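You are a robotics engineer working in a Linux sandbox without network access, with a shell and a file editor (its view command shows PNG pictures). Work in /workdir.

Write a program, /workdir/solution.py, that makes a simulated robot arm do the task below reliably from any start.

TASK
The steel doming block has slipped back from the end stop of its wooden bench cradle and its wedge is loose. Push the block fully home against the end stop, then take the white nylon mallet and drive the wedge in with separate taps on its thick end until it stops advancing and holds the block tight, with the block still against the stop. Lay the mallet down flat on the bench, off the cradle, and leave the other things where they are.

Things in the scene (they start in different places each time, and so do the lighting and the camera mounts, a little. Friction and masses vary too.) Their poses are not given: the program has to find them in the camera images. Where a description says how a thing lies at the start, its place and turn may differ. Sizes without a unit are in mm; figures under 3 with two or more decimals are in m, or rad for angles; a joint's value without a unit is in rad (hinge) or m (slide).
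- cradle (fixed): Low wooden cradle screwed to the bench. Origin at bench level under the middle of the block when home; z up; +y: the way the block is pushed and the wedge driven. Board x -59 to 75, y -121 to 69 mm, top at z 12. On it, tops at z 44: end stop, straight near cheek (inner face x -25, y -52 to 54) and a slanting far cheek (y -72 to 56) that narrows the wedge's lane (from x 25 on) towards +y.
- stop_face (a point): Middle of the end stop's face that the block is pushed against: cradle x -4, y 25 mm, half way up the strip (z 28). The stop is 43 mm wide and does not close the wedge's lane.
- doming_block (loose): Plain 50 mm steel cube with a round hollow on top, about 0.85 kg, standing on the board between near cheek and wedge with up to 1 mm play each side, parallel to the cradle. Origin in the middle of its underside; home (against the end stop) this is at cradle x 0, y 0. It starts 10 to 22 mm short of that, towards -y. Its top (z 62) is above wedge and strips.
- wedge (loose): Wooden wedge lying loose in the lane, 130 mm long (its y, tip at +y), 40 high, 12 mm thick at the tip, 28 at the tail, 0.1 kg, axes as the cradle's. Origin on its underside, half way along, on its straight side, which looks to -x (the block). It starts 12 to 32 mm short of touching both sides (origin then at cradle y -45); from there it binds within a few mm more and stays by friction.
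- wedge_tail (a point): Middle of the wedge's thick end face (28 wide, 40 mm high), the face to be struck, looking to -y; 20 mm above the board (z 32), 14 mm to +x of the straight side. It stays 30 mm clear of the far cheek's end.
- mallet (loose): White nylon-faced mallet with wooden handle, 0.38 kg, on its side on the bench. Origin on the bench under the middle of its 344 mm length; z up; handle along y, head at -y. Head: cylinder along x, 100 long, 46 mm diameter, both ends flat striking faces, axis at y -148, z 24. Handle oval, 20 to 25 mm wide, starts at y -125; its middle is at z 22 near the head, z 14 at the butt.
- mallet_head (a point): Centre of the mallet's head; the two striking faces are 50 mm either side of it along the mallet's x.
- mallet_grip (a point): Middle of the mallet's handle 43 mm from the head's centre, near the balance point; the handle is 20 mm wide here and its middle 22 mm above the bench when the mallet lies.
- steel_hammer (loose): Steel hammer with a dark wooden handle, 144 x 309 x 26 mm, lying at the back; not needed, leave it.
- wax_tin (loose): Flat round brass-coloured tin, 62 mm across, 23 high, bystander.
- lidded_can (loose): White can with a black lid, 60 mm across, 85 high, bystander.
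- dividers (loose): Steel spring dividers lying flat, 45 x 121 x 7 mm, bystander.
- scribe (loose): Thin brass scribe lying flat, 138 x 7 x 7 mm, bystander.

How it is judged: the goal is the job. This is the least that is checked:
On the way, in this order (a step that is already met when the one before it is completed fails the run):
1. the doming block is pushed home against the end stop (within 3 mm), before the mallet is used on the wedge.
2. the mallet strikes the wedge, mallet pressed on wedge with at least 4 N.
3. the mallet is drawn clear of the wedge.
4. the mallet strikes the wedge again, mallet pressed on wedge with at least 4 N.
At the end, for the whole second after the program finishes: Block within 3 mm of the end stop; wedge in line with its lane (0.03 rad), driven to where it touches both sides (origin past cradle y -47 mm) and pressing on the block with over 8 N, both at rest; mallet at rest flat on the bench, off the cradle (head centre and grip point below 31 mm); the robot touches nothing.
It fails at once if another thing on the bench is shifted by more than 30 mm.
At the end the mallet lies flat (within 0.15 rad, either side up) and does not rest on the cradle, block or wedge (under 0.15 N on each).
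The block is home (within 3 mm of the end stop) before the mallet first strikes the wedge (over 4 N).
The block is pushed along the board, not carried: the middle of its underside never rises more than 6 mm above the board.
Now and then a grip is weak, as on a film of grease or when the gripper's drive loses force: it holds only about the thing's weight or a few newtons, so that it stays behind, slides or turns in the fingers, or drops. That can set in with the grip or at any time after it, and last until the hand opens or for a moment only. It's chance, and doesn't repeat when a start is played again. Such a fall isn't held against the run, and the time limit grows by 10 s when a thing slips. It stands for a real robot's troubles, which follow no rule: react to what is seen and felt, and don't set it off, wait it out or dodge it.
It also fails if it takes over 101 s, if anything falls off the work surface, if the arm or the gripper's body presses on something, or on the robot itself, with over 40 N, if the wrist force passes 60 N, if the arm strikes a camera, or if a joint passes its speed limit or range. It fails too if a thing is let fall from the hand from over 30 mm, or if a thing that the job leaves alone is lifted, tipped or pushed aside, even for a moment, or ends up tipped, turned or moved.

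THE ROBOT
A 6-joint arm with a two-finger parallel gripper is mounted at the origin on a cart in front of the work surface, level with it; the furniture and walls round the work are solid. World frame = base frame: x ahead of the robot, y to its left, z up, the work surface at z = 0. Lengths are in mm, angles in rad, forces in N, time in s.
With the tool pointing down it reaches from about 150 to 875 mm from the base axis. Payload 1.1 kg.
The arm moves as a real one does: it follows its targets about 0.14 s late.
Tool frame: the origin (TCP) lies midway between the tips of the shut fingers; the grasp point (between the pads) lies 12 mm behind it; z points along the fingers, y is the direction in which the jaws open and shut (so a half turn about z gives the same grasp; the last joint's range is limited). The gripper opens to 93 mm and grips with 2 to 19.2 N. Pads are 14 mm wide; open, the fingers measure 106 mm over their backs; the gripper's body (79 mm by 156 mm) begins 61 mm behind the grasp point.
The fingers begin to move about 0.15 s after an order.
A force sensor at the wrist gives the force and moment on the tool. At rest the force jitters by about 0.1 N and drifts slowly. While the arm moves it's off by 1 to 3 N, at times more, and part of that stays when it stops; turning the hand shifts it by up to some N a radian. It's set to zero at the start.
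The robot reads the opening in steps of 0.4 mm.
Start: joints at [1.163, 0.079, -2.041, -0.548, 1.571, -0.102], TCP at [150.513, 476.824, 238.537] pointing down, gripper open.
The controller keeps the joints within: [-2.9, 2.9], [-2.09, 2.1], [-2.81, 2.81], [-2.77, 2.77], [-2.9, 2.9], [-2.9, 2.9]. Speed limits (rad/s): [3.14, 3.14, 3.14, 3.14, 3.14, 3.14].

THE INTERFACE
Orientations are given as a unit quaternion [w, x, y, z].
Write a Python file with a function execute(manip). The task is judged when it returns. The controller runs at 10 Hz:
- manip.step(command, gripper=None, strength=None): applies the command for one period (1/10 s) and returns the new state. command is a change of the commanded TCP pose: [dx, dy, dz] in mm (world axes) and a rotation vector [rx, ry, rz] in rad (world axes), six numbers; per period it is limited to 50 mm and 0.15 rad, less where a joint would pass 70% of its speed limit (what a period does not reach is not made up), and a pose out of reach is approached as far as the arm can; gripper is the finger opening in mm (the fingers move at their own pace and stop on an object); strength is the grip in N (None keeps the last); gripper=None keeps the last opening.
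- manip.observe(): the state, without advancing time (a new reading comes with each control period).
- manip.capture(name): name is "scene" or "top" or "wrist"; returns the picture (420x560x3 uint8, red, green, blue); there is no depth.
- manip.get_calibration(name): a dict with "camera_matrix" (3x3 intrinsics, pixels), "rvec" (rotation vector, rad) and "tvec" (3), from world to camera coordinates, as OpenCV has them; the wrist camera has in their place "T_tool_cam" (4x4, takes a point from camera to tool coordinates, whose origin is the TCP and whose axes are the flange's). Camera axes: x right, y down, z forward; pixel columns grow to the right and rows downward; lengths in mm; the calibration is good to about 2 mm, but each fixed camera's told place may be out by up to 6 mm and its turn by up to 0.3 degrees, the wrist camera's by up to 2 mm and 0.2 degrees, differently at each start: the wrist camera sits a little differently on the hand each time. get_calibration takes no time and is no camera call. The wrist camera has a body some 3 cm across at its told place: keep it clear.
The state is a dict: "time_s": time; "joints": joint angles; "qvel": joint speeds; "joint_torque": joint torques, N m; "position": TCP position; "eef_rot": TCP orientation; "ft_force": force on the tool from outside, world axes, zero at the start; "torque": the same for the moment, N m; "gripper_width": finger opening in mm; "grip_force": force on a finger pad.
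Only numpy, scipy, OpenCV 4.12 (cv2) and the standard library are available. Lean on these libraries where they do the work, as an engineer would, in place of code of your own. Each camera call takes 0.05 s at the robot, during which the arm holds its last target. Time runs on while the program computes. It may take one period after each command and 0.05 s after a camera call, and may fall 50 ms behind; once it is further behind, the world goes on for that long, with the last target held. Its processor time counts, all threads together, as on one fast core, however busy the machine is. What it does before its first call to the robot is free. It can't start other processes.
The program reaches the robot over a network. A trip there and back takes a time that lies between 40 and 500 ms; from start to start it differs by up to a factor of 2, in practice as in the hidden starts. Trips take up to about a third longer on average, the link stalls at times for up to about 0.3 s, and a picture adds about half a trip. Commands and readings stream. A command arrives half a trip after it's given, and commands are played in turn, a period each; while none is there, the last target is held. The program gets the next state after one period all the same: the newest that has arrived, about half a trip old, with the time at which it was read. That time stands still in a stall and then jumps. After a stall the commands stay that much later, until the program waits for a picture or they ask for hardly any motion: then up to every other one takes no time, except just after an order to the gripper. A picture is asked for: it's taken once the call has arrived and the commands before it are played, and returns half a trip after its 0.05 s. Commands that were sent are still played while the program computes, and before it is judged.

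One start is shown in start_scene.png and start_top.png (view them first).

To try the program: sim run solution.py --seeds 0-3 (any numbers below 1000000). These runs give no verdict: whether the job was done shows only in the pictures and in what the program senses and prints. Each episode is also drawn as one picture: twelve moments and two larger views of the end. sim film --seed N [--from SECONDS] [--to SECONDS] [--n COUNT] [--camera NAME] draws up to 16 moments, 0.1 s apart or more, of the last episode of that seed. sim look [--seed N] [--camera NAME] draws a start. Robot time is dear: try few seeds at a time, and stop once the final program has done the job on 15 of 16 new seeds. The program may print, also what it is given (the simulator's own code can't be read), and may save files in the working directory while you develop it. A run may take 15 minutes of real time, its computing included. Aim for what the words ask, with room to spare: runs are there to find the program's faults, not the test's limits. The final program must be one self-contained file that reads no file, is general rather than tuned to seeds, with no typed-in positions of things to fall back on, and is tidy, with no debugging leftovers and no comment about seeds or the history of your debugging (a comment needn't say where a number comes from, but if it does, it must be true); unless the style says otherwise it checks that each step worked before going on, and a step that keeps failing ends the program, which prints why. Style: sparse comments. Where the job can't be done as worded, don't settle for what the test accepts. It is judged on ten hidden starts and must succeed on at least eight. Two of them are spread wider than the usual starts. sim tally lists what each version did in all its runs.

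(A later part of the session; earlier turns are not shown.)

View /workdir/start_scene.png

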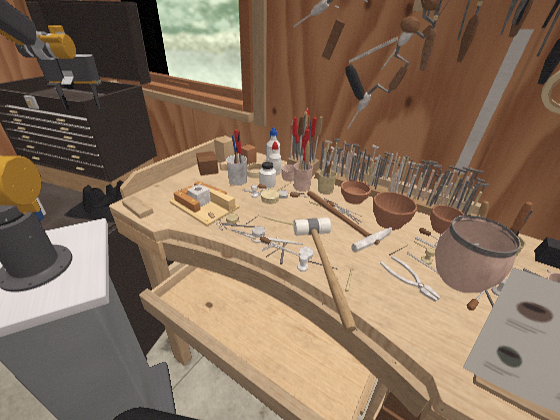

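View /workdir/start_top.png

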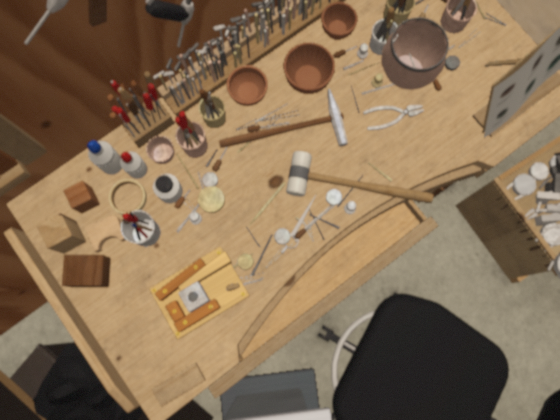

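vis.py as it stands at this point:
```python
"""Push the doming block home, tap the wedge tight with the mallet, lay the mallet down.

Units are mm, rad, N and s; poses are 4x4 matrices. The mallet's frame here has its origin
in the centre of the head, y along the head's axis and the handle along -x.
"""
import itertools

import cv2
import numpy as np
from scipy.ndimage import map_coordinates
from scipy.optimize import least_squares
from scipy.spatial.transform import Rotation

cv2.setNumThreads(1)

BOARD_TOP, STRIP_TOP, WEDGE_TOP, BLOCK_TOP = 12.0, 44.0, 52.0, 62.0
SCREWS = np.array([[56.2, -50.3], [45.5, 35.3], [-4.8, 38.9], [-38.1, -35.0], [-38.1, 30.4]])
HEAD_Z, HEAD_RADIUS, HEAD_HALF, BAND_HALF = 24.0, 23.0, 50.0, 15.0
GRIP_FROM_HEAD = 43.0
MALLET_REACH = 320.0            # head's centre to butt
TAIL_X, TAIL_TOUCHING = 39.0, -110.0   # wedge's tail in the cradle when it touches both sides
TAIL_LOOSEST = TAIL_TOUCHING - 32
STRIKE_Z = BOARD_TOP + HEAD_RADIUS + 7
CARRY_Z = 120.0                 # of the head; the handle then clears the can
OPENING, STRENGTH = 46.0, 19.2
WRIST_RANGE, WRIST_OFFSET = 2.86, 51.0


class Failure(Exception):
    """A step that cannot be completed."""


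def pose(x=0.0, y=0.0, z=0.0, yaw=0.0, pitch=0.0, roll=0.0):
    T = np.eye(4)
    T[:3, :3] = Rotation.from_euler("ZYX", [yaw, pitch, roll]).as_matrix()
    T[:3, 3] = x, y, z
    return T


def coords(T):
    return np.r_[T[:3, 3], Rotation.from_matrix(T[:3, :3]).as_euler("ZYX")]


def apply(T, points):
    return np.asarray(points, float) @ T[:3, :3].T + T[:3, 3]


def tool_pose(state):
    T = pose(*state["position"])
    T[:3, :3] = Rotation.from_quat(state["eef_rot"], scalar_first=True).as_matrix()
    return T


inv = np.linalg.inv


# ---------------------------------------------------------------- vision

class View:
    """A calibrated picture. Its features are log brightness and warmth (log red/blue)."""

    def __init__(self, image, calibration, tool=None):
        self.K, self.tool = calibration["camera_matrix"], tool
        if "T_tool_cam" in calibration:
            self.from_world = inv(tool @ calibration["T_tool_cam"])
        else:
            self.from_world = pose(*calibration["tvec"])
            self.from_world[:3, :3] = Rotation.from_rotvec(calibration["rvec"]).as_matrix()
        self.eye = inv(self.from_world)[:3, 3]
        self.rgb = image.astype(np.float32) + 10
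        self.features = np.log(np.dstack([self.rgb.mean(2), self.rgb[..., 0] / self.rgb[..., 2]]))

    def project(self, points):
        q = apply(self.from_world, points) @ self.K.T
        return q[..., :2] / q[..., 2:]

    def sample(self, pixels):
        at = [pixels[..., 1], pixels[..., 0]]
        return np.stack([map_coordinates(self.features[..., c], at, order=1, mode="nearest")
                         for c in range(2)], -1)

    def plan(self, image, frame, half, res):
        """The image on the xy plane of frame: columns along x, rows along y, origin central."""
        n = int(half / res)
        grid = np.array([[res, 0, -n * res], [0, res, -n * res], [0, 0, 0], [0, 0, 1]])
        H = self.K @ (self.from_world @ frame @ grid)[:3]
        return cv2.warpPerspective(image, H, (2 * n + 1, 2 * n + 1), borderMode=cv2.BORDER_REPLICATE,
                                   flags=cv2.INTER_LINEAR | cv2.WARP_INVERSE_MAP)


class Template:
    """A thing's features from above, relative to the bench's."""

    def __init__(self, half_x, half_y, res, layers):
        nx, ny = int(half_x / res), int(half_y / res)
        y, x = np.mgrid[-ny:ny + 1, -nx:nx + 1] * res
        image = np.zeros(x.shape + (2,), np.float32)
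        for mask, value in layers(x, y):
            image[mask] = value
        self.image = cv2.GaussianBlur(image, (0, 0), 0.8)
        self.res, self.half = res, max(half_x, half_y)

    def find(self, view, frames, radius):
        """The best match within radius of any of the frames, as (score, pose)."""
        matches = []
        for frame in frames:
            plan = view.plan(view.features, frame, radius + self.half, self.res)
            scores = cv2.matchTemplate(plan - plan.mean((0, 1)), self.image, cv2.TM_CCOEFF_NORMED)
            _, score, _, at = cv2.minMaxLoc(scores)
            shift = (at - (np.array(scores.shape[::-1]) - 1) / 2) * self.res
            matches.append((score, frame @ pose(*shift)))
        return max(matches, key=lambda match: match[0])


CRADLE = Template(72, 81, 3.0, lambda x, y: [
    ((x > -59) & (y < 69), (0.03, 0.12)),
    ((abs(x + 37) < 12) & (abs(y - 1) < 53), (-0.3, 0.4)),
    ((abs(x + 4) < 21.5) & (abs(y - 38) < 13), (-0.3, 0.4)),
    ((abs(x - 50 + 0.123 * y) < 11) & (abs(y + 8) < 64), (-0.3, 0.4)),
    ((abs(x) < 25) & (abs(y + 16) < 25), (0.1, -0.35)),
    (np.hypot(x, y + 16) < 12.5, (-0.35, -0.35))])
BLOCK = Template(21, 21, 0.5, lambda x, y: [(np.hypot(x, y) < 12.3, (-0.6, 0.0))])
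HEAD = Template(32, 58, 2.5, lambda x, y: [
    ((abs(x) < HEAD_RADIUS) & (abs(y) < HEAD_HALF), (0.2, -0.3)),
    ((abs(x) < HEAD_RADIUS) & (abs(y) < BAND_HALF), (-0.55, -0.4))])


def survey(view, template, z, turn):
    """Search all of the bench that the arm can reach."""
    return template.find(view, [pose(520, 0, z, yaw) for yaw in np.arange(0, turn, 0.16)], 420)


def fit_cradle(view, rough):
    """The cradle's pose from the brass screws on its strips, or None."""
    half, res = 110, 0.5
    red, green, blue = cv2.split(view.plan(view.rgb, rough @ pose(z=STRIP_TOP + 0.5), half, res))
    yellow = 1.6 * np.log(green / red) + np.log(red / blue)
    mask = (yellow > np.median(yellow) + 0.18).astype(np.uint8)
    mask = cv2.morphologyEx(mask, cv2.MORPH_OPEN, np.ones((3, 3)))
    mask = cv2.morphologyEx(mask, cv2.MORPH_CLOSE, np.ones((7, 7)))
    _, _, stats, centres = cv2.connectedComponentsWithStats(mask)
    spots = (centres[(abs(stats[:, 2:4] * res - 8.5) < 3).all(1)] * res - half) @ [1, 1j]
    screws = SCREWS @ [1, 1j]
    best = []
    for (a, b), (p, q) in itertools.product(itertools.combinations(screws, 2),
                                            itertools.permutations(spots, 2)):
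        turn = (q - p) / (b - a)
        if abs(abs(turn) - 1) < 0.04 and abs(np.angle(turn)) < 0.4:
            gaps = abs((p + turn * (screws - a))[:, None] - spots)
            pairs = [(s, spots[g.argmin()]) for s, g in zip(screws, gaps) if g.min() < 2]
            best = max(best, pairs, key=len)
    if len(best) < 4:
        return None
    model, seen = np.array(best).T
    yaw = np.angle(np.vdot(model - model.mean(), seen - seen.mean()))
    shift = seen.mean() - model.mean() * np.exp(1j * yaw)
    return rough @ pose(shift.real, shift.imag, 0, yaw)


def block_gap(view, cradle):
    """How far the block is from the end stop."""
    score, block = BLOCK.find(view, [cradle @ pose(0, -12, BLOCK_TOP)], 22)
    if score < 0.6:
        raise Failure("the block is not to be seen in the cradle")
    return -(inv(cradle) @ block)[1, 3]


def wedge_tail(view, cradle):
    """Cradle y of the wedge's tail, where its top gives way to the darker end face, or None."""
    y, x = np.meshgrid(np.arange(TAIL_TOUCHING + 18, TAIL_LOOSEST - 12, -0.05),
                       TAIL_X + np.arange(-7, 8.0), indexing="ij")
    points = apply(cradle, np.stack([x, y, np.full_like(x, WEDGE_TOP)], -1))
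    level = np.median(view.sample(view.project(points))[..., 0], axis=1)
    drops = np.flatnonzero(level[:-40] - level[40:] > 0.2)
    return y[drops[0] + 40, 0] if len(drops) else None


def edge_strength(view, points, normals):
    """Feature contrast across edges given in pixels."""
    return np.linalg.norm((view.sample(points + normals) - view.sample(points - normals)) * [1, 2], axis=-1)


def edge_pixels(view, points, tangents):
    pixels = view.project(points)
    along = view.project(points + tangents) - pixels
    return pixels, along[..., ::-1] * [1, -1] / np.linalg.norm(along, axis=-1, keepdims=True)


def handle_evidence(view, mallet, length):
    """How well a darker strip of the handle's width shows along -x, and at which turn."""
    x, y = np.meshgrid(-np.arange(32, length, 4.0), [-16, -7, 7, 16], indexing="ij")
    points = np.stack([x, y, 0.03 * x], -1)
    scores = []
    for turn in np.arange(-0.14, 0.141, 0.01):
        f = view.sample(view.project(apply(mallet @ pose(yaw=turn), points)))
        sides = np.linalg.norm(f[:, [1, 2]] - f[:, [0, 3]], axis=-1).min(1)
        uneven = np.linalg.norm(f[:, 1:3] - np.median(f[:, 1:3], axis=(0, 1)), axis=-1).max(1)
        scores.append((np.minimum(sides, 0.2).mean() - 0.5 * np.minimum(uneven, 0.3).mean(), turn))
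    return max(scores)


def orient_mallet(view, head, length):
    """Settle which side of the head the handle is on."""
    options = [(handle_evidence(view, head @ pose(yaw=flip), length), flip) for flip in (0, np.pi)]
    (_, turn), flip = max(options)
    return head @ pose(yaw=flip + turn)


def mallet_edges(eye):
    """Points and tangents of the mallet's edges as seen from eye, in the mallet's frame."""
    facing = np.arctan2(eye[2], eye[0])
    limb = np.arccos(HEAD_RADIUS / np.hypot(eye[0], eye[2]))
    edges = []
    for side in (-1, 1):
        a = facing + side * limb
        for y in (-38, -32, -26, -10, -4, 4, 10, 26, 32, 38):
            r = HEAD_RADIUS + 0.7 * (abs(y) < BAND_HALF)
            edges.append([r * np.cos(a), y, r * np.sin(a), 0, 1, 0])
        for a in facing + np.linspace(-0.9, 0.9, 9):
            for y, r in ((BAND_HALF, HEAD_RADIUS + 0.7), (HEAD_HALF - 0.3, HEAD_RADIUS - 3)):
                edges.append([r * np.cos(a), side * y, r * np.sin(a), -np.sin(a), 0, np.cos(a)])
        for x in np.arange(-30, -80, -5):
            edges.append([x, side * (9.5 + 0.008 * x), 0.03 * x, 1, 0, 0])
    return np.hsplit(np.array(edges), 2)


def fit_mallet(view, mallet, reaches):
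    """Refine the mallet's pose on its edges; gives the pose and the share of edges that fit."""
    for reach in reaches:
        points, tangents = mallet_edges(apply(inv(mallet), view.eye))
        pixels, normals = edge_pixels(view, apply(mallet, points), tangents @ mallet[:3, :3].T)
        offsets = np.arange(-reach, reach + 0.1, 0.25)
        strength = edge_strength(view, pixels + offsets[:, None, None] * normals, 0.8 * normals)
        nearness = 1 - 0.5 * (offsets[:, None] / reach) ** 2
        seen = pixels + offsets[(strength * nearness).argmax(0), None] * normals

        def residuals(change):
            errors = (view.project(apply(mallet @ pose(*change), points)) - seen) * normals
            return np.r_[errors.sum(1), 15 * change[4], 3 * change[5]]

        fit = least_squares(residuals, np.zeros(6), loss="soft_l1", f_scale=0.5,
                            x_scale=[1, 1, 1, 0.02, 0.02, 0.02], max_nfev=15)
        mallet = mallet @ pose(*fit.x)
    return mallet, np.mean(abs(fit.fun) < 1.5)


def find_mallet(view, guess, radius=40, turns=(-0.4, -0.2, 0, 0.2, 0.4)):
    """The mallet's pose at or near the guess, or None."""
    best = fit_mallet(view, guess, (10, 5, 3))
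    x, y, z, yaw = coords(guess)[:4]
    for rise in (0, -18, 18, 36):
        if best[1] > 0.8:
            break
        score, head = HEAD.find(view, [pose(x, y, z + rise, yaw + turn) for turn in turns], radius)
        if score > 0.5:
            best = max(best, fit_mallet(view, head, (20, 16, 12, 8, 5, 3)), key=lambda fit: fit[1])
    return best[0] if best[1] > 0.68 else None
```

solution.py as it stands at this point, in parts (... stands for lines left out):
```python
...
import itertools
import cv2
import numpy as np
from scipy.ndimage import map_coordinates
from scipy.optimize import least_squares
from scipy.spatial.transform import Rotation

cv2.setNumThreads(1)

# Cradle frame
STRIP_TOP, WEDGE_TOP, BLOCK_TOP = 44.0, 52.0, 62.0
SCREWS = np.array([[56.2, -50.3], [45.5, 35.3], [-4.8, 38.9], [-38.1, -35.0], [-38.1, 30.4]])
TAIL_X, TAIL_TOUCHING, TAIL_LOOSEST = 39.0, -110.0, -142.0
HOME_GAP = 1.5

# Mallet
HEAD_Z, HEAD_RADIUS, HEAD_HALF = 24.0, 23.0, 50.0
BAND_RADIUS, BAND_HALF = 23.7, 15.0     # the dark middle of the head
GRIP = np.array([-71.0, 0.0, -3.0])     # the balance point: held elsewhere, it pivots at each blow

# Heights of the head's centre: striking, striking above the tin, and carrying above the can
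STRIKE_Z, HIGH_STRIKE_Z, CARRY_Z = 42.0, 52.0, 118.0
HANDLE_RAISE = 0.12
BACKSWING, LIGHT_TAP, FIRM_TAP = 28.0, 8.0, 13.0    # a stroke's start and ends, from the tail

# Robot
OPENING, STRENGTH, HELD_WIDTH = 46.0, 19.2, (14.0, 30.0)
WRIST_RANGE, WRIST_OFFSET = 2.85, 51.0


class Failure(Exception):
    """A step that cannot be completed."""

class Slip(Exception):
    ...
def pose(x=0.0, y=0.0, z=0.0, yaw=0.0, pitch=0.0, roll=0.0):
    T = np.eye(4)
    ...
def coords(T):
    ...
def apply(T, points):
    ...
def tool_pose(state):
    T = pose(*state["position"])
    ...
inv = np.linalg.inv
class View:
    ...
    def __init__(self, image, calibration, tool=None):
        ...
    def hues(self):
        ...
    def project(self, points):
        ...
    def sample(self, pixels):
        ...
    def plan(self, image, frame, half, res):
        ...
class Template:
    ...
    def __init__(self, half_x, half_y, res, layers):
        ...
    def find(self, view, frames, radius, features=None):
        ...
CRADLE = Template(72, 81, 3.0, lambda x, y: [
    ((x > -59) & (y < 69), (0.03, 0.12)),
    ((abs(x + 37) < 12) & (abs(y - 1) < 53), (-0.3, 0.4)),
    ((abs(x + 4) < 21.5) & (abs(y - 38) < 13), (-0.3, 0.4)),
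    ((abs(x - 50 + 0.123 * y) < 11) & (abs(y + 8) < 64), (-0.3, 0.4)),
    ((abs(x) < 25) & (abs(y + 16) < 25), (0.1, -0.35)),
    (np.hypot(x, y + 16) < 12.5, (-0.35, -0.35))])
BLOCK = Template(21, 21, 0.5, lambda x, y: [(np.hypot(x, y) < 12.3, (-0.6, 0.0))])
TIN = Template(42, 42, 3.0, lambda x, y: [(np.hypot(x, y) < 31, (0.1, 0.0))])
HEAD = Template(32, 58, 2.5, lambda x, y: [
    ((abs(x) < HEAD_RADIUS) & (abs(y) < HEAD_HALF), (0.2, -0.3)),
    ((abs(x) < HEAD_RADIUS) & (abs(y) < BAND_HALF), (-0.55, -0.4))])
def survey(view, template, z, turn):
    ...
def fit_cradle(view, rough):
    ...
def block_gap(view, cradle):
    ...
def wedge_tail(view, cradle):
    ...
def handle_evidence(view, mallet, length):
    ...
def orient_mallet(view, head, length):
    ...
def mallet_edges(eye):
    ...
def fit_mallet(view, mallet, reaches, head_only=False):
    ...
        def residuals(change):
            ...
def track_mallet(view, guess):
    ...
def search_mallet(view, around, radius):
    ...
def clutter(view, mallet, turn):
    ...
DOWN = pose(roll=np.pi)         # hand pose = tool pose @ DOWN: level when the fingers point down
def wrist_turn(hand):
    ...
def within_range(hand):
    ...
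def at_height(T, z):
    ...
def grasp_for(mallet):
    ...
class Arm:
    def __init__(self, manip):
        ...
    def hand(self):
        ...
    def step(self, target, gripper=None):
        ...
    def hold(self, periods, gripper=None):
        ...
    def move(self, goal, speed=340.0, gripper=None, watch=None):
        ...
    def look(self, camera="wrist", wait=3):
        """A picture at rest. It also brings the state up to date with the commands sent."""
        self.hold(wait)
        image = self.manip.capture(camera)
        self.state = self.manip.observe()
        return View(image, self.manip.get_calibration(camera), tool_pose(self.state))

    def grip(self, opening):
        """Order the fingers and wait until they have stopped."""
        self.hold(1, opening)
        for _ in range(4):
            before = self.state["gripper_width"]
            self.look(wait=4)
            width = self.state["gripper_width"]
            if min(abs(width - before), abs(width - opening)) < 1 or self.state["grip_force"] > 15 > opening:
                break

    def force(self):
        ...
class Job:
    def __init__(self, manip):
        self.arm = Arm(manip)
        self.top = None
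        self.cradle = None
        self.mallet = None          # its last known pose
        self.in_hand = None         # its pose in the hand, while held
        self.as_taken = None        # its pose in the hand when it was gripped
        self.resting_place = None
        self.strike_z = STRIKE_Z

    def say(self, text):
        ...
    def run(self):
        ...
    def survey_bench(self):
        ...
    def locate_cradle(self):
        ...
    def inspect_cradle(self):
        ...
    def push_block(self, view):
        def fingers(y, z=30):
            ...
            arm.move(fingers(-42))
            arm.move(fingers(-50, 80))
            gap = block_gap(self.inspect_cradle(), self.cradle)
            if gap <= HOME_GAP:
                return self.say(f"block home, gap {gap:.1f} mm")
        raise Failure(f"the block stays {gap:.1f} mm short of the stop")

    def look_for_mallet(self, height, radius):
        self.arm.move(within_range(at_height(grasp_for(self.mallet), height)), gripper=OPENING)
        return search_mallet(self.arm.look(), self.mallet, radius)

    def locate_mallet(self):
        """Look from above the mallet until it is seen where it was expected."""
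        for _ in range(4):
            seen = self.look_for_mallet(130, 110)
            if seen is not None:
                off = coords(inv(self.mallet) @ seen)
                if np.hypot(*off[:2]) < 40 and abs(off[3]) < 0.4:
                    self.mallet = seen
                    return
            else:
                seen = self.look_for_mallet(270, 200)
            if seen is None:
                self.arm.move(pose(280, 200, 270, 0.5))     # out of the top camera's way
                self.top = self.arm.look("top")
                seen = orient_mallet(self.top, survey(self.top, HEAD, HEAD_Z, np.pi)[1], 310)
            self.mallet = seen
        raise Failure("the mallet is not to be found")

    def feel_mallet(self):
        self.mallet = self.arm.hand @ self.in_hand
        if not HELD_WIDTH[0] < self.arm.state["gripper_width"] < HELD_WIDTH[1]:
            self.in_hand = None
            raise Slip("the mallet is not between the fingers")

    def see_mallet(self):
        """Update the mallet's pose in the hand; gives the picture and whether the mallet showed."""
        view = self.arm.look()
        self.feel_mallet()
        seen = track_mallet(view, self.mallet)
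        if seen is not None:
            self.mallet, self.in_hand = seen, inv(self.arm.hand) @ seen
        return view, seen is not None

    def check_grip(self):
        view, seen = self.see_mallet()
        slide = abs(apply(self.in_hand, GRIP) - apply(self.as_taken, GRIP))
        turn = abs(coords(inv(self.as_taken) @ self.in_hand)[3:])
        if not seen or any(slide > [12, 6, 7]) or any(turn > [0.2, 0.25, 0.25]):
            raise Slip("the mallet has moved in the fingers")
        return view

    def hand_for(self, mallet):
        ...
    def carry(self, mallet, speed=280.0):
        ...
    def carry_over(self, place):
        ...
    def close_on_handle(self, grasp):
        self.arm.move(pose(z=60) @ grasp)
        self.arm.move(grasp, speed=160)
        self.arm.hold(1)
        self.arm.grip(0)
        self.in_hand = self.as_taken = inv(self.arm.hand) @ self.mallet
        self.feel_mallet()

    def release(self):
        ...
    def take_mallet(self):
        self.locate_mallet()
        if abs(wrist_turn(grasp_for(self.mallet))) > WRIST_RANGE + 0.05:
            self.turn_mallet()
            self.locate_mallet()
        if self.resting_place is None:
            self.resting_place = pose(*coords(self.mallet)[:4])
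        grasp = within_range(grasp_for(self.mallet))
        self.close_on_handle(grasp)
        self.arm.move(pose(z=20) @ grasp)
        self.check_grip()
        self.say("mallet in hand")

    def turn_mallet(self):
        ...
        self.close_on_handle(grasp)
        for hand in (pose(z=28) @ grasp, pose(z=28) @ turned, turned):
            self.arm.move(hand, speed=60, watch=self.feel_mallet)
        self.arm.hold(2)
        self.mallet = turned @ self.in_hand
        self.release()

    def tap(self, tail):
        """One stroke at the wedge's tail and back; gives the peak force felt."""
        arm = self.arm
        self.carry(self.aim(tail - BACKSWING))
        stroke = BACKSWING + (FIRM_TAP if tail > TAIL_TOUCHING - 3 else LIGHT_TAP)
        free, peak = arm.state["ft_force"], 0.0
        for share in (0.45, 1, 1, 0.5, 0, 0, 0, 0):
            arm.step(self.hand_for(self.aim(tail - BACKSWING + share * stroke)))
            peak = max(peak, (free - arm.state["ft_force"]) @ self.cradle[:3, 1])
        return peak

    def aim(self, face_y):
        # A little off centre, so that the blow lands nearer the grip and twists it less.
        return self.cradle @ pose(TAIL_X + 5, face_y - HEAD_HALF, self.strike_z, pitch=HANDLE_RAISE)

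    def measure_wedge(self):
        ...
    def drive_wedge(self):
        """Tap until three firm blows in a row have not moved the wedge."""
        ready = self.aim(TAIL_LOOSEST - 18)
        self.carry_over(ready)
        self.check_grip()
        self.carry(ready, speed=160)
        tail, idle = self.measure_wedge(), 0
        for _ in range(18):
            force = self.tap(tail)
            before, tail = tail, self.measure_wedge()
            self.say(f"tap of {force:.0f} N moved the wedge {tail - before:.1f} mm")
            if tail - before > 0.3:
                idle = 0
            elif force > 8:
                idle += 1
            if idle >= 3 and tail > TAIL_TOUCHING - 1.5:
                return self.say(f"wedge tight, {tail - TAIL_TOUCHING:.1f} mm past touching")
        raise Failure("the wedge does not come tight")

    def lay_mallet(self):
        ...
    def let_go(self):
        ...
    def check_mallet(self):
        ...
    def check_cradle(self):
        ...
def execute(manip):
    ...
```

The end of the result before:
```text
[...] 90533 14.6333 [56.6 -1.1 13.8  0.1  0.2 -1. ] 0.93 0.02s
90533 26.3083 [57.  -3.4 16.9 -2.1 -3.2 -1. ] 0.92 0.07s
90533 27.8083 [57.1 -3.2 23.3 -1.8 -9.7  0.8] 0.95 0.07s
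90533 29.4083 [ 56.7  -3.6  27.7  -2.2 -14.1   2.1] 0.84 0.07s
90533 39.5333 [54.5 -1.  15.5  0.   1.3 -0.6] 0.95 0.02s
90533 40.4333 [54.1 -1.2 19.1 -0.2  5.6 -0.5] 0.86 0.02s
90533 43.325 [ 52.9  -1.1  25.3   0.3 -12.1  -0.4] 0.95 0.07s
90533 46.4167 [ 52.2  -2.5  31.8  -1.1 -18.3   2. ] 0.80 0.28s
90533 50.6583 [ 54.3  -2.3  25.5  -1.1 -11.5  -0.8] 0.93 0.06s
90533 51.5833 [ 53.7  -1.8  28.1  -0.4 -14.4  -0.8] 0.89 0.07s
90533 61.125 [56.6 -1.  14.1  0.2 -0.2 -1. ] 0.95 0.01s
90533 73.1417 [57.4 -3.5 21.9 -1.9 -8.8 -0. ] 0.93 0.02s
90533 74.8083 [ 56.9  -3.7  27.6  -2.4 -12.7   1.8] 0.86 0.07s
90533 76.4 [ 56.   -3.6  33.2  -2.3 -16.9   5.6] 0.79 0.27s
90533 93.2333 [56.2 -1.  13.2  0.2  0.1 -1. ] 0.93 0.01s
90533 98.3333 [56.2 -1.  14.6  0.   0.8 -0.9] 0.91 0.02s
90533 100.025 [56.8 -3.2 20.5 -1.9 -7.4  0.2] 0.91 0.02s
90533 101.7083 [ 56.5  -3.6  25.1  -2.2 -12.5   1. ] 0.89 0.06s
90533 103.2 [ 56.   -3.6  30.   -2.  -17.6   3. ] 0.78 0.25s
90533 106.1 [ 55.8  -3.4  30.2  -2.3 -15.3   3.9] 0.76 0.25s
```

```bash
cd /workdir; python3 - <<'E'
s=open('solution.py').read()
s=s.replace("BACKSWING, LIGHT_TAP, FIRM_TAP = 28.0, 8.0, 13.0    # a stroke's start and ends, from the tail","""
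# Strokes: the striking face's target in each period, measured from the wedge's tail
LIGHT_TAP = (-28, -12, 8, 8, -8, -22, -22, -22, -22)
FIRM_TAP = (-38, -10, 18, 4, -18, -34, -34, -34, -34)""")
a=s.index("    def tap("); b=s.index("    def aim(")
s=s[:a]+'''    def tap(self, tail):
        """One stroke at the wedge's tail and back; gives the peak force felt."""
        start, *stroke = FIRM_TAP if tail > TAIL_TOUCHING - 2 else LIGHT_TAP
        free, peak = self.arm.state["ft_force"], 0.0
        self.carry(self.aim(tail + start))
        for offset in stroke:
            self.arm.step(self.hand_for(self.aim(tail + offset)))
            peak = max(peak, (free - self.arm.state["ft_force"]) @ self.cradle[:3, 1])
        return peak

'''+s[b:]
s=s.replace('''            self.mallet, self.in_hand = seen, inv(self.arm.hand) @ seen
''','''            x, y, z, yaw, pitch, roll = coords(inv(self.arm.hand) @ seen)
            # The handle's slope shows poorly, but the handle can only sink between the pads.
            pads = (self.as_taken @ pose(GRIP[0]))[2, 3] + np.array([-8, 1])
            self.in_hand = pose(x, y, z, yaw, np.clip(pitch, *np.arctan2(pads - z, x)), roll)
            self.mallet = self.arm.hand @ self.in_hand
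''')
s=s.replace("        self.strike_z = STRIKE_Z\n","        self.strike_z = STRIKE_Z\n        self.idle_blows = 0         # firm blows since the wedge last advanced\n")
s=s.replace("tail, idle = self.measure_wedge(), 0","tail = self.measure_wedge()").replace("                idle = 0","                self.idle_blows = 0").replace("                idle += 1","                self.idle_blows += 1").replace("if idle >= 3","if self.idle_blows >= 3")
s=s.replace("""        self.arm.move(pose(z=20) @ grasp)
""","""        self.arm.move(pose(z=20) @ grasp, speed=70)
""")
open('solution.py','w').write(s)
E
cat solution.py dev.py pull.py > probe.py; sim run probe.py --seeds 7
```

```text
seed 7: ran (51.11 s, 1.01 s of it while the program computed)
  peaks (forces smoothed over 0.04 s; joint_speed as a share of its limit): {'wrist_N': 27.64, 'joint_speed': 0.43}
  printed:
     10.3 s  block home, gap -0.5 mm
            held True [71.23  0.43 11.29 -0.07  1.6  -0.99] w 19.8 gf 19.2 z 44.3
     15.8 s  mallet in hand
            held True [71.23  0.39 11.12  0.09  0.08 -1.  ] w 19.8 gf 19.2 z 118.1
            held True [71.22  0.4  11.24  0.12 -0.12 -1.03] w 19.8 gf 19.2 z 42.9
            held True [71.27  0.4  11.2   0.17  0.15 -1.06] w 19.8 gf 19.2 z 42.3
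     21.6 s  tap of 2 N moved the wedge 8.6 mm
            held True [71.32  0.43 11.42  0.14  0.1  -1.08] w 19.8 gf 19.2 z 42.6
     23.2 s  tap of 3 N moved the wedge 5.8 mm
            held True [71.66 -2.85 11.22 -2.61  0.7  -1.38] w 20.2 gf 18.9 z 42.1
     24.9 s  tap of 9 N moved the wedge 0.1 mm
            held True [71.94 -5.05 11.21 -4.25  0.07 -1.69] w 20.2 gf 18.6 z 42.3
     26.5 s  tap of 5 N moved the wedge 0.3 mm
            held True [72.05 -6.25 10.94 -5.11 -0.22 -1.98] w 20.6 gf 18.4 z 42.0
     28.2 s  tap of 12 N moved the wedge -0.1 mm
            held True [72.15 -7.14 10.16 -5.81  0.26 -2.36] w 20.6 gf 18.2 z 41.6
     29.9 s  tap of 12 N moved the wedge 0.3 mm
     29.9 s  wedge tight, 2.5 mm past touching
            held True [72.19 -7.19  9.73 -6.15  1.95 -2.66] w 20.6 gf 18.2 z 118.0
            held True [72.17 -7.19  9.74 -6.19  2.07 -2.77] w 20.6 gf 18.2 z 43.0
     37.8 s  mallet lies flat, 2 mm from where it was taken
     40.0 s  done: block gap -0.5 mm, wedge 1.9 mm past touching
    PUSH-OUT [-4.69 25.35  9.69 26.  ] last [ 0.09  0.53 -0.52 17.53]
    [[21.3 21.8 22.2 22.7 23.5 23.9 24.4 24.9 25.4  0.5]
     [26.1 26.1 26.1 26.1 26.1 26.  26.  26.  26.  17.5]]
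    d/e6572.pkl
seed 7 drawn, picture: /workdir/pics/film_16_7.png
1 run
```

```bash
cd /workdir; python3 - <<'E'
s=open('solution.py').read()
def rep(a,b):
    global s
    assert s.count(a)==1,a
    s=s.replace(a,b)
rep("FIRM_TAP = (-38, -10, 18, 4, -18, -34, -34, -34, -34)","FIRM_TAP = (-38, -10, 17, 8, -12, -28, -34, -34, -34, -34)")
rep("HOME_GAP = 1.5","HOME_GAP = 2.0")
rep("OPENING, STRENGTH, HELD_WIDTH = 46.0, 19.2, (14.0, 30.0)","OPENING, STRENGTH = 46.0, 19.2")
rep('''        if not HELD_WIDTH[0] < self.arm.state["gripper_width"] < HELD_WIDTH[1]:
            self.in_hand = None
            raise Slip("the mallet is not between the fingers")''','''        if self.arm.state["gripper_width"] < 8:
            self.in_hand = None
            raise Slip("the mallet has slipped out of the fingers")''')
rep('''        self.in_hand = self.as_taken = inv(self.arm.hand) @ self.mallet
        self.feel_mallet()
''','''        if not 14 < self.arm.state["gripper_width"] < 30:
            raise Slip("the fingers did not close on the handle")
        self.in_hand = self.as_taken = inv(self.arm.hand) @ self.mallet
''')
rep("        self.idle_blows = 0         # firm blows since the wedge last advanced\n","        self.advances = []          # how far each solid blow has moved the wedge\n")
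rep('"""Tap until three firm blows in a row have not moved the wedge."""','"""Tap until solid blows no longer move the wedge."""')
a=s.index("            if tail - before > 0.3:"); b=s.index('                return self.say(f"wedge tight')
s=s[:a]+'''            if force > 5:
                self.advances.append(tail - before)
            last = self.advances[-3:]
            if len(last) == 3 and sum(last) < 0.6 and sum(last[1:]) < 0.35 and tail > TAIL_TOUCHING - 2:
'''+s[b:]
rep("FIRM_TAP if tail > TAIL_TOUCHING - 2 else","FIRM_TAP if tail > TAIL_TOUCHING - 3 else")
rep('''    def look_for_mallet(self, height, radius):
        self.arm.move(within_range(at_height(grasp_for(self.mallet), height)), gripper=OPENING)
''','''    def look_for_mallet(self, ahead, height, radius):
        above = at_height(grasp_for(self.mallet) @ pose(ahead), height)
        self.arm.move(within_range(above), gripper=OPENING)
''')
rep("look_for_mallet(130, 110)","look_for_mallet(15, 130, 110)")
rep("look_for_mallet(270, 200)","look_for_mallet(90, 260, 200)")
rep('''        self.state = self.manip.observe()
        return View''','''        self.state = self.manip.observe()
        if np.linalg.norm((self.hand - self.target)[:3, 3]) > 12:     # the target was out of reach
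            self.target = self.hand
        return View''')
rep('''            if min(abs(width - before), abs(width - opening)) < 1 or self.state["grip_force"] > 15 > opening:
''','''            clamped = opening < width and self.state["grip_force"] > 0.8 * STRENGTH
            if clamped or min(abs(width - before), abs(width - opening)) < 1:
''')
open('solution.py','w').write(s)
E
cat solution.py dev.py pull.py > probe.py; sim run probe.py --seeds 8-11 | grep -v '^ *\[' 
```

```text
seed 8: ran (59.48 s, 0.89 s of it while the program computed)
  peaks (forces smoothed over 0.04 s; joint_speed as a share of its limit): {'wrist_N': 21.42, 'joint_speed': 0.43}
  printed:
     11.2 s  block home, gap -0.5 mm
            held True [70.79  0.35 15.26 -0.29  0.01 -1.11] w 19.8 gf 19.2 z 44.3
     17.4 s  mallet in hand
            held True [70.72  0.34 15.31 -0.22 -0.03 -1.08] w 19.8 gf 19.2 z 118.4
            held True [70.73  0.31 15.23 -0.21  0.03 -1.09] w 19.8 gf 19.2 z 42.7
            held True [70.68  0.33 15.26 -0.18  0.01 -1.03] w 19.8 gf 19.2 z 42.4
     24.1 s  tap of 1 N moved the wedge 8.1 mm
            held True [70.68  0.36 15.4  -0.08 -0.1  -0.94] w 19.8 gf 19.2 z 42.5
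     25.8 s  tap of 1 N moved the wedge 8.2 mm
            held True [70.7   0.36 15.27 -0.02  0.   -0.86] w 19.8 gf 19.2 z 42.2
     27.6 s  tap of 1 N moved the wedge 2.3 mm
            held True [70.69  0.38 15.37 -0.18 -0.08 -0.98] w 19.8 gf 19.2 z 42.5
     29.4 s  tap of 2 N moved the wedge 7.3 mm
            held True [71.15 -3.04 15.26 -2.8   0.01 -1.56] w 20.2 gf 18.9 z 42.1
     31.3 s  tap of 4 N moved the wedge 2.2 mm
            held True [71.57 -6.8  15.65 -6.   -0.3  -1.91] w 20.6 gf 18.3 z 42.5
     33.1 s  tap of 6 N moved the wedge 0.0 mm
            held True [71.77 -8.58 14.17 -7.47  0.88 -2.41] w 21.0 gf 18.0 z 40.8
     35.0 s  tap of 8 N moved the wedge 0.1 mm
            held True [71.87 -9.59 13.41 -8.27  1.48 -3.08] w 21.0 gf 17.8 z 41.5
     36.9 s  tap of 8 N moved the wedge 0.1 mm
     36.9 s  wedge tight, 2.7 mm past touching
            held True [71.87 -9.49 13.84 -8.3   1.13 -2.72] w 21.0 gf 17.8 z 118.8
            held True [71.88 -9.47 13.98 -8.32  1.02 -2.48] w 21.0 gf 17.8 z 43.5
     46.1 s  mallet lies flat, 2 mm from where it was taken
     48.8 s  done: block gap -1.0 mm, wedge 2.2 mm past touching
    PUSH-OUT [ 0.76 20.7  -1.67 26.52] last [-0.03 -1.06 -0.43 19.93]
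    d/e69790.pkl
seed 9: ran (51.51 s, 0.92 s of it while the program computed)
  peaks (forces smoothed over 0.04 s; joint_speed as a share of its limit): {'wrist_N': 25.05, 'joint_speed': 0.43}
  printed:
     10.2 s  block home, gap -0.5 mm
            held True [70.54 -0.88 13.53  0.07  0.12 -1.03] w 19.8 gf 19.2 z 44.7
     15.7 s  mallet in hand
            held True [70.51 -0.92 13.57  0.14 -0.41 -1.24] w 19.8 gf 19.2 z 118.3
            held True [70.53 -0.91 13.58  0.08  0.4  -1.13] w 19.8 gf 19.2 z 42.9
            held True [70.53 -0.91 13.54  0.04  0.66 -1.18] w 19.8 gf 19.2 z 42.3
     21.6 s  tap of 2 N moved the wedge 8.4 mm
            held True [70.55 -0.91 13.52 -0.02  0.9  -1.17] w 19.8 gf 19.2 z 42.3
     23.1 s  tap of 1 N moved the wedge 8.4 mm
            held True [70.54 -0.92 13.64 -0.    0.45 -1.18] w 19.8 gf 19.2 z 42.5
     24.6 s  tap of 2 N moved the wedge 7.8 mm
            held True [70.95 -3.52 13.54 -2.28  1.36 -1.53] w 20.2 gf 19.1 z 42.2
     26.3 s  tap of 10 N moved the wedge 2.2 mm
            held True [71.42 -7.34 13.59 -5.4   1.26 -1.98] w 20.6 gf 18.4 z 42.2
     27.9 s  tap of 11 N moved the wedge 0.1 mm
            held True [71.44 -9.03 13.3  -6.63  0.99 -2.33] w 20.6 gf 18.2 z 42.0
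     29.6 s  tap of 13 N moved the wedge 0.0 mm
            held True [ 71.62 -10.08  12.03  -7.57   2.37  -2.8 ] w 21.0 gf 18.0 z 41.1
     31.3 s  tap of 13 N moved the wedge 0.0 mm
     31.3 s  wedge tight, 2.4 mm past touching
            held True [ 71.61 -10.09  11.82  -7.55   2.5   -3.01] w 21.0 gf 18.0 z 118.2
            held True [ 71.61 -10.11  11.78  -7.5    1.82  -2.97] w 21.0 gf 18.0 z 43.3
     39.4 s  mallet lies flat, 1 mm from where it was taken
     41.7 s  done: block gap -1.0 mm, wedge 1.8 mm past touching
    PUSH-OUT [-6.33 22.06 10.39 27.54] last [-0.14  0.43 -0.26 19.72]
    d/e90533.pkl
seed 10: ran (50.24 s, 1.07 s of it while the program computed)
  peaks (forces smoothed over 0.04 s; joint_speed as a share of its limit): {'wrist_N': 21.17, 'joint_speed': 0.48}
  printed:
     10.1 s  block home, gap 0.0 mm
            held True [70.7   1.18 10.95 -0.11  1.9  -0.89] w 19.8 gf 19.2 z 42.9
     15.2 s  mallet in hand
            held True [70.7   1.15 10.98 -0.12  1.49 -0.96] w 19.8 gf 19.2 z 118.3
            held True [70.71  1.15 10.98 -0.13  1.97 -0.92] w 19.8 gf 19.2 z 42.9
            held True [70.69  1.14 10.93 -0.12  1.81 -0.98] w 19.8 gf 19.2 z 42.3
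     20.8 s  tap of 1 N moved the wedge 7.5 mm
            held True [70.71  1.15 10.95 -0.09  1.85 -0.97] w 19.8 gf 19.2 z 42.4
     22.3 s  tap of 1 N moved the wedge 7.7 mm
            held True [70.7   1.15 10.93 -0.09  1.78 -0.98] w 19.8 gf 19.2 z 42.4
     23.8 s  tap of 1 N moved the wedge 7.7 mm
            held True [70.7   1.18 11.07 -0.13  1.81 -0.92] w 19.8 gf 19.2 z 42.5
     25.3 s  tap of 2 N moved the wedge 7.0 mm
            held True [71.14 -2.24 10.99 -2.82  1.38 -1.25] w 20.2 gf 18.9 z 42.2
     27.0 s  tap of 9 N moved the wedge 0.3 mm
            held True [71.41 -4.44 10.02 -4.5   1.59 -1.91] w 20.2 gf 18.6 z 41.4
     28.7 s  tap of 11 N moved the wedge 0.1 mm
            held True [71.54 -5.96 10.32 -5.77  1.53 -2.05] w 20.6 gf 18.4 z 42.7
     30.4 s  tap of 13 N moved the wedge 0.0 mm
     30.4 s  wedge tight, 1.5 mm past touching
            held True [71.57 -6.    9.64 -5.77  1.82 -2.29] w 20.6 gf 18.3 z 117.8
            held True [71.56 -5.95  9.44 -5.73  1.93 -2.15] w 20.6 gf 18.3 z 41.7
     38.1 s  mallet lies flat, 1 mm from where it was taken
     40.2 s  done: block gap -0.0 mm, wedge 1.8 mm past touching
    PUSH-OUT [-5.36 18.38  9.21 25.38] last [-0.    0.87  1.15 20.39]
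    d/e77391.pkl
seed 11: ran (48.09 s, 1.03 s of it while the program computed)
  peaks (forces smoothed over 0.04 s; joint_speed as a share of its limit): {'wrist_N': 20.23, 'joint_speed': 0.39}
  printed:
     10.2 s  block home, gap 0.0 mm
            held True [70.27 -0.69 11.59 -0.12  1.97 -1.22] w 19.8 gf 19.2 z 43.4
     15.5 s  mallet in hand
            held True [70.28 -0.73 11.42 -0.07  0.94 -1.07] w 19.8 gf 19.2 z 118.0
            held True [70.32 -0.64 11.63 -0.11  1.45 -0.9 ] w 19.8 gf 19.2 z 43.1
            held True [70.31 -0.72 11.45 -0.07  0.92 -1.13] w 19.8 gf 19.2 z 42.2
     21.4 s  tap of 1 N moved the wedge 8.0 mm
            held True [70.31 -0.66 11.66 -0.1   1.17 -0.98] w 19.8 gf 19.2 z 42.6
     23.0 s  tap of 2 N moved the wedge 5.1 mm
            held True [70.89 -5.27 11.15 -3.68  0.88 -1.69] w 20.2 gf 18.8 z 41.7
     24.7 s  tap of 10 N moved the wedge 0.0 mm
            held True [71.18 -8.05 11.43 -5.97  1.   -2.1 ] w 20.6 gf 18.3 z 42.5
     26.6 s  tap of 10 N moved the wedge 0.0 mm
            held True [71.3  -9.39  9.71 -7.01  2.15 -2.98] w 20.6 gf 18.1 z 40.5
     28.3 s  tap of 9 N moved the wedge 0.1 mm
     28.3 s  wedge tight, 2.1 mm past touching
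            held True [71.28 -9.43  9.89 -7.12  2.45 -3.27] w 20.6 gf 18.1 z 118.6
            held True [71.28 -9.39 10.   -7.08  2.37 -3.12] w 20.6 gf 18.1 z 42.7
     36.5 s  mallet lies flat, 2 mm from where it was taken
     38.5 s  done: block gap 0.0 mm, wedge 1.5 mm past touching
    PUSH-OUT [-0.09 20.25 -0.66 27.75] last [-0.25 -0.62  0.04 20.31]
    d/e14623.pkl
seed 8 drawn, picture: /workdir/pics/film_20_8.png
seed 9 drawn, picture: /workdir/pics/film_20_9.png
seed 10 drawn, picture: /workdir/pics/film_20_10.png
seed 11 drawn, picture: /workdir/pics/film_20_11.png
4 run
```

```bash
cd /workdir; sed -i 's/if force > 5:/if force > 4:/; s/any(turn > \[0.2, 0.25, 0.25\])/any(turn > 0.25)/' solution.py; cat > drop.py <<'E'
_tap=Job.tap
def tap(self,tail):
    if tail>-113 and not hasattr(self,'dr'):
        self.dr=1; self.carry(self.aim(tail-2)); self.arm.hold(3); self.arm.hold(4,30); self.arm.move(pose(z=20)@self.arm.target); self.arm.hold(5,0); return 0
    return _tap(self,tail)
Job.tap=tap
_lm=Job.locate_mallet
def lm(self):
    _lm(self); print('        lying',coords(inv(self.cradle)@self.mallet))
Job.locate_mallet=lm
E
cat solution.py dev.py drop.py > probe.py; sim run probe.py --seeds 17-18
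```

```text
seed 17: ran (60.24 s, 1.23 s of it while the program computed)
  peaks (forces smoothed over 0.04 s; joint_speed as a share of its limit): {'wrist_N': 14.03, 'joint_speed': 0.46}
  printed:
     10.6 s  block home, gap -1.0 mm
            lying [  91.63 -215.17   25.57    1.64    0.02   -0.01]
            held True [70.76  0.23 13.03  0.08  0.66 -0.97] w 19.8 gf 19.2 z 45.3
     16.9 s  mallet in hand
            held True [70.9   0.32 13.15  0.15  1.74 -0.78] w 19.8 gf 19.2 z 118.4
            held True [70.69  0.26 13.33  0.05  0.76 -0.92] w 19.8 gf 19.2 z 43.1
            held True [70.75  0.26 13.17  0.08  0.39 -0.93] w 19.8 gf 19.2 z 42.2
     23.5 s  tap of 2 N moved the wedge 8.0 mm
            held True [70.76  0.25 13.18  0.06  0.47 -0.97] w 19.8 gf 19.2 z 42.3
     25.2 s  tap of 1 N moved the wedge 8.3 mm
            held True [70.78  0.26 13.16  0.03  0.98 -0.95] w 19.8 gf 19.2 z 42.3
     26.8 s  tap of 1 N moved the wedge 7.7 mm
     29.5 s  the mallet has slipped out of the fingers; taking it again
            lying [  41.12 -166.82   31.71   -0.02   -0.02    0.11]
            held True [70.46 -0.16 15.73  0.19 -1.61  6.16] w 19.8 gf 19.2 z 51.4
     35.7 s  mallet in hand
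            held True [70.54 -0.14 15.67  0.25 -2.2   6.29] w 19.8 gf 19.2 z 118.3
            held True [70.49 -0.21 15.8   0.21 -2.59  6.01] w 19.8 gf 19.2 z 42.9
            held True [71.08 -4.34 15.57 -3.29 -1.95  5.84] w 20.2 gf 18.8 z 42.5
     41.2 s  tap of 7 N moved the wedge 1.7 mm
            held True [71.4  -6.9  15.2  -5.25 -2.38  5.48] w 20.6 gf 18.3 z 42.1
     42.9 s  tap of 14 N moved the wedge 0.2 mm
            held True [71.55 -9.1  14.4  -6.99 -1.86  4.95] w 21.0 gf 18.0 z 41.7
     44.8 s  tap of 15 N moved the wedge 0.1 mm
            held True [ 71.55 -10.55  14.16  -8.26  -1.6    4.79] w 21.0 gf 17.7 z 42.1
     46.7 s  tap of 15 N moved the wedge 0.1 mm
     46.7 s  wedge tight, 3.2 mm past touching
            held True [ 71.62 -10.56  13.86  -8.24  -0.92   4.6 ] w 21.0 gf 17.7 z 118.0
            held True [ 71.6  -10.55  14.03  -8.21  -1.23   4.62] w 21.0 gf 17.7 z 44.5
            lying [  93.9  -215.49   26.21    1.64   -0.     -0.01]
     55.9 s  mallet lies flat, 2 mm from where it was taken
     58.8 s  done: block gap -1.0 mm, wedge 2.2 mm past touching
    d/e38614.pkl
seed 18: ran (61.07 s, 1.3 s of it while the program computed)
  peaks (forces smoothed over 0.04 s; joint_speed as a share of its limit): {'wrist_N': 12.24, 'joint_speed': 0.49}
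  printed:
     10.4 s  block home, gap -1.0 mm
            lying [ 156.   -172.75   25.64    1.46    0.01   -0.  ]
     16.1 s  the mallet has slipped out of the fingers; taking it again
            lying [ 159.61 -174.4    25.75    1.46    0.02   -0.01]
            held True [70.83 -0.37 13.46  0.09  0.64 -1.08] w 19.8 gf 19.2 z 45.3
     21.6 s  mallet in hand
            held True [70.81 -0.28 13.56 -0.09  1.5  -0.75] w 19.8 gf 19.2 z 118.4
            held True [70.82 -0.33 13.45  0.    0.92 -0.92] w 19.8 gf 19.2 z 42.8
            held True [70.82 -0.35 13.42 -0.05  1.09 -0.96] w 19.8 gf 19.2 z 42.3
     27.6 s  tap of 2 N moved the wedge 8.3 mm
            held True [70.8  -0.36 13.4  -0.05  0.89 -1.05] w 19.8 gf 19.2 z 42.3
     29.2 s  tap of 2 N moved the wedge 8.8 mm
            held True [70.81 -0.35 13.43 -0.03  0.94 -0.98] w 19.8 gf 19.2 z 42.4
     30.8 s  tap of 1 N moved the wedge 8.5 mm
     33.3 s  the mallet has slipped out of the fingers; taking it again
            lying [  34.01 -165.9    35.19   -0.     -0.1     0.05]
            held True [69.65 -0.68 21.7   0.06 -6.85  2.06] w 19.8 gf 19.2 z 54.9
     38.8 s  mallet in hand
            held True [69.68 -0.69 21.67  0.21 -7.31  2.03] w 19.8 gf 19.2 z 118.3
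            held True [69.61 -0.68 21.72  0.1  -6.47  2.02] w 19.8 gf 19.2 z 42.9
            held True [70.54 -6.29 20.7  -4.66 -4.97  2.08] w 20.2 gf 18.5 z 41.3
     43.8 s  tap of 8 N moved the wedge 1.2 mm
            held True [70.96 -9.31 19.56 -7.18 -3.52  1.87] w 21.0 gf 18.0 z 41.3
     45.5 s  tap of 13 N moved the wedge -0.0 mm
            held True [ 71.2  -11.    18.4   -8.49  -2.9    1.14] w 21.0 gf 17.7 z 41.2
     47.2 s  tap of 14 N moved the wedge -0.0 mm
            held True [ 71.67 -12.28  16.6   -9.49  -1.52   0.09] w 21.3 gf 17.6 z 40.5
     48.9 s  tap of 14 N moved the wedge 0.0 mm
     48.9 s  wedge tight, 2.9 mm past touching
            held True [ 71.67 -12.17  17.13  -9.46  -1.39   0.61] w 21.3 gf 17.6 z 118.8
            held True [ 71.68 -12.09  17.23  -9.47  -1.47   0.64] w 21.3 gf 17.5 z 44.5
            lying [ 159.28 -173.72   26.29    1.46    0.01   -0.  ]
     57.2 s  mallet lies flat, 3 mm from where it was taken
     59.7 s  done: block gap -1.5 mm, wedge 2.2 mm past touching
    d/e1675.pkl
seed 17 drawn, picture: /workdir/pics/film_22_17.png
seed 18 drawn, picture: /workdir/pics/film_22_18.png
2 run
```

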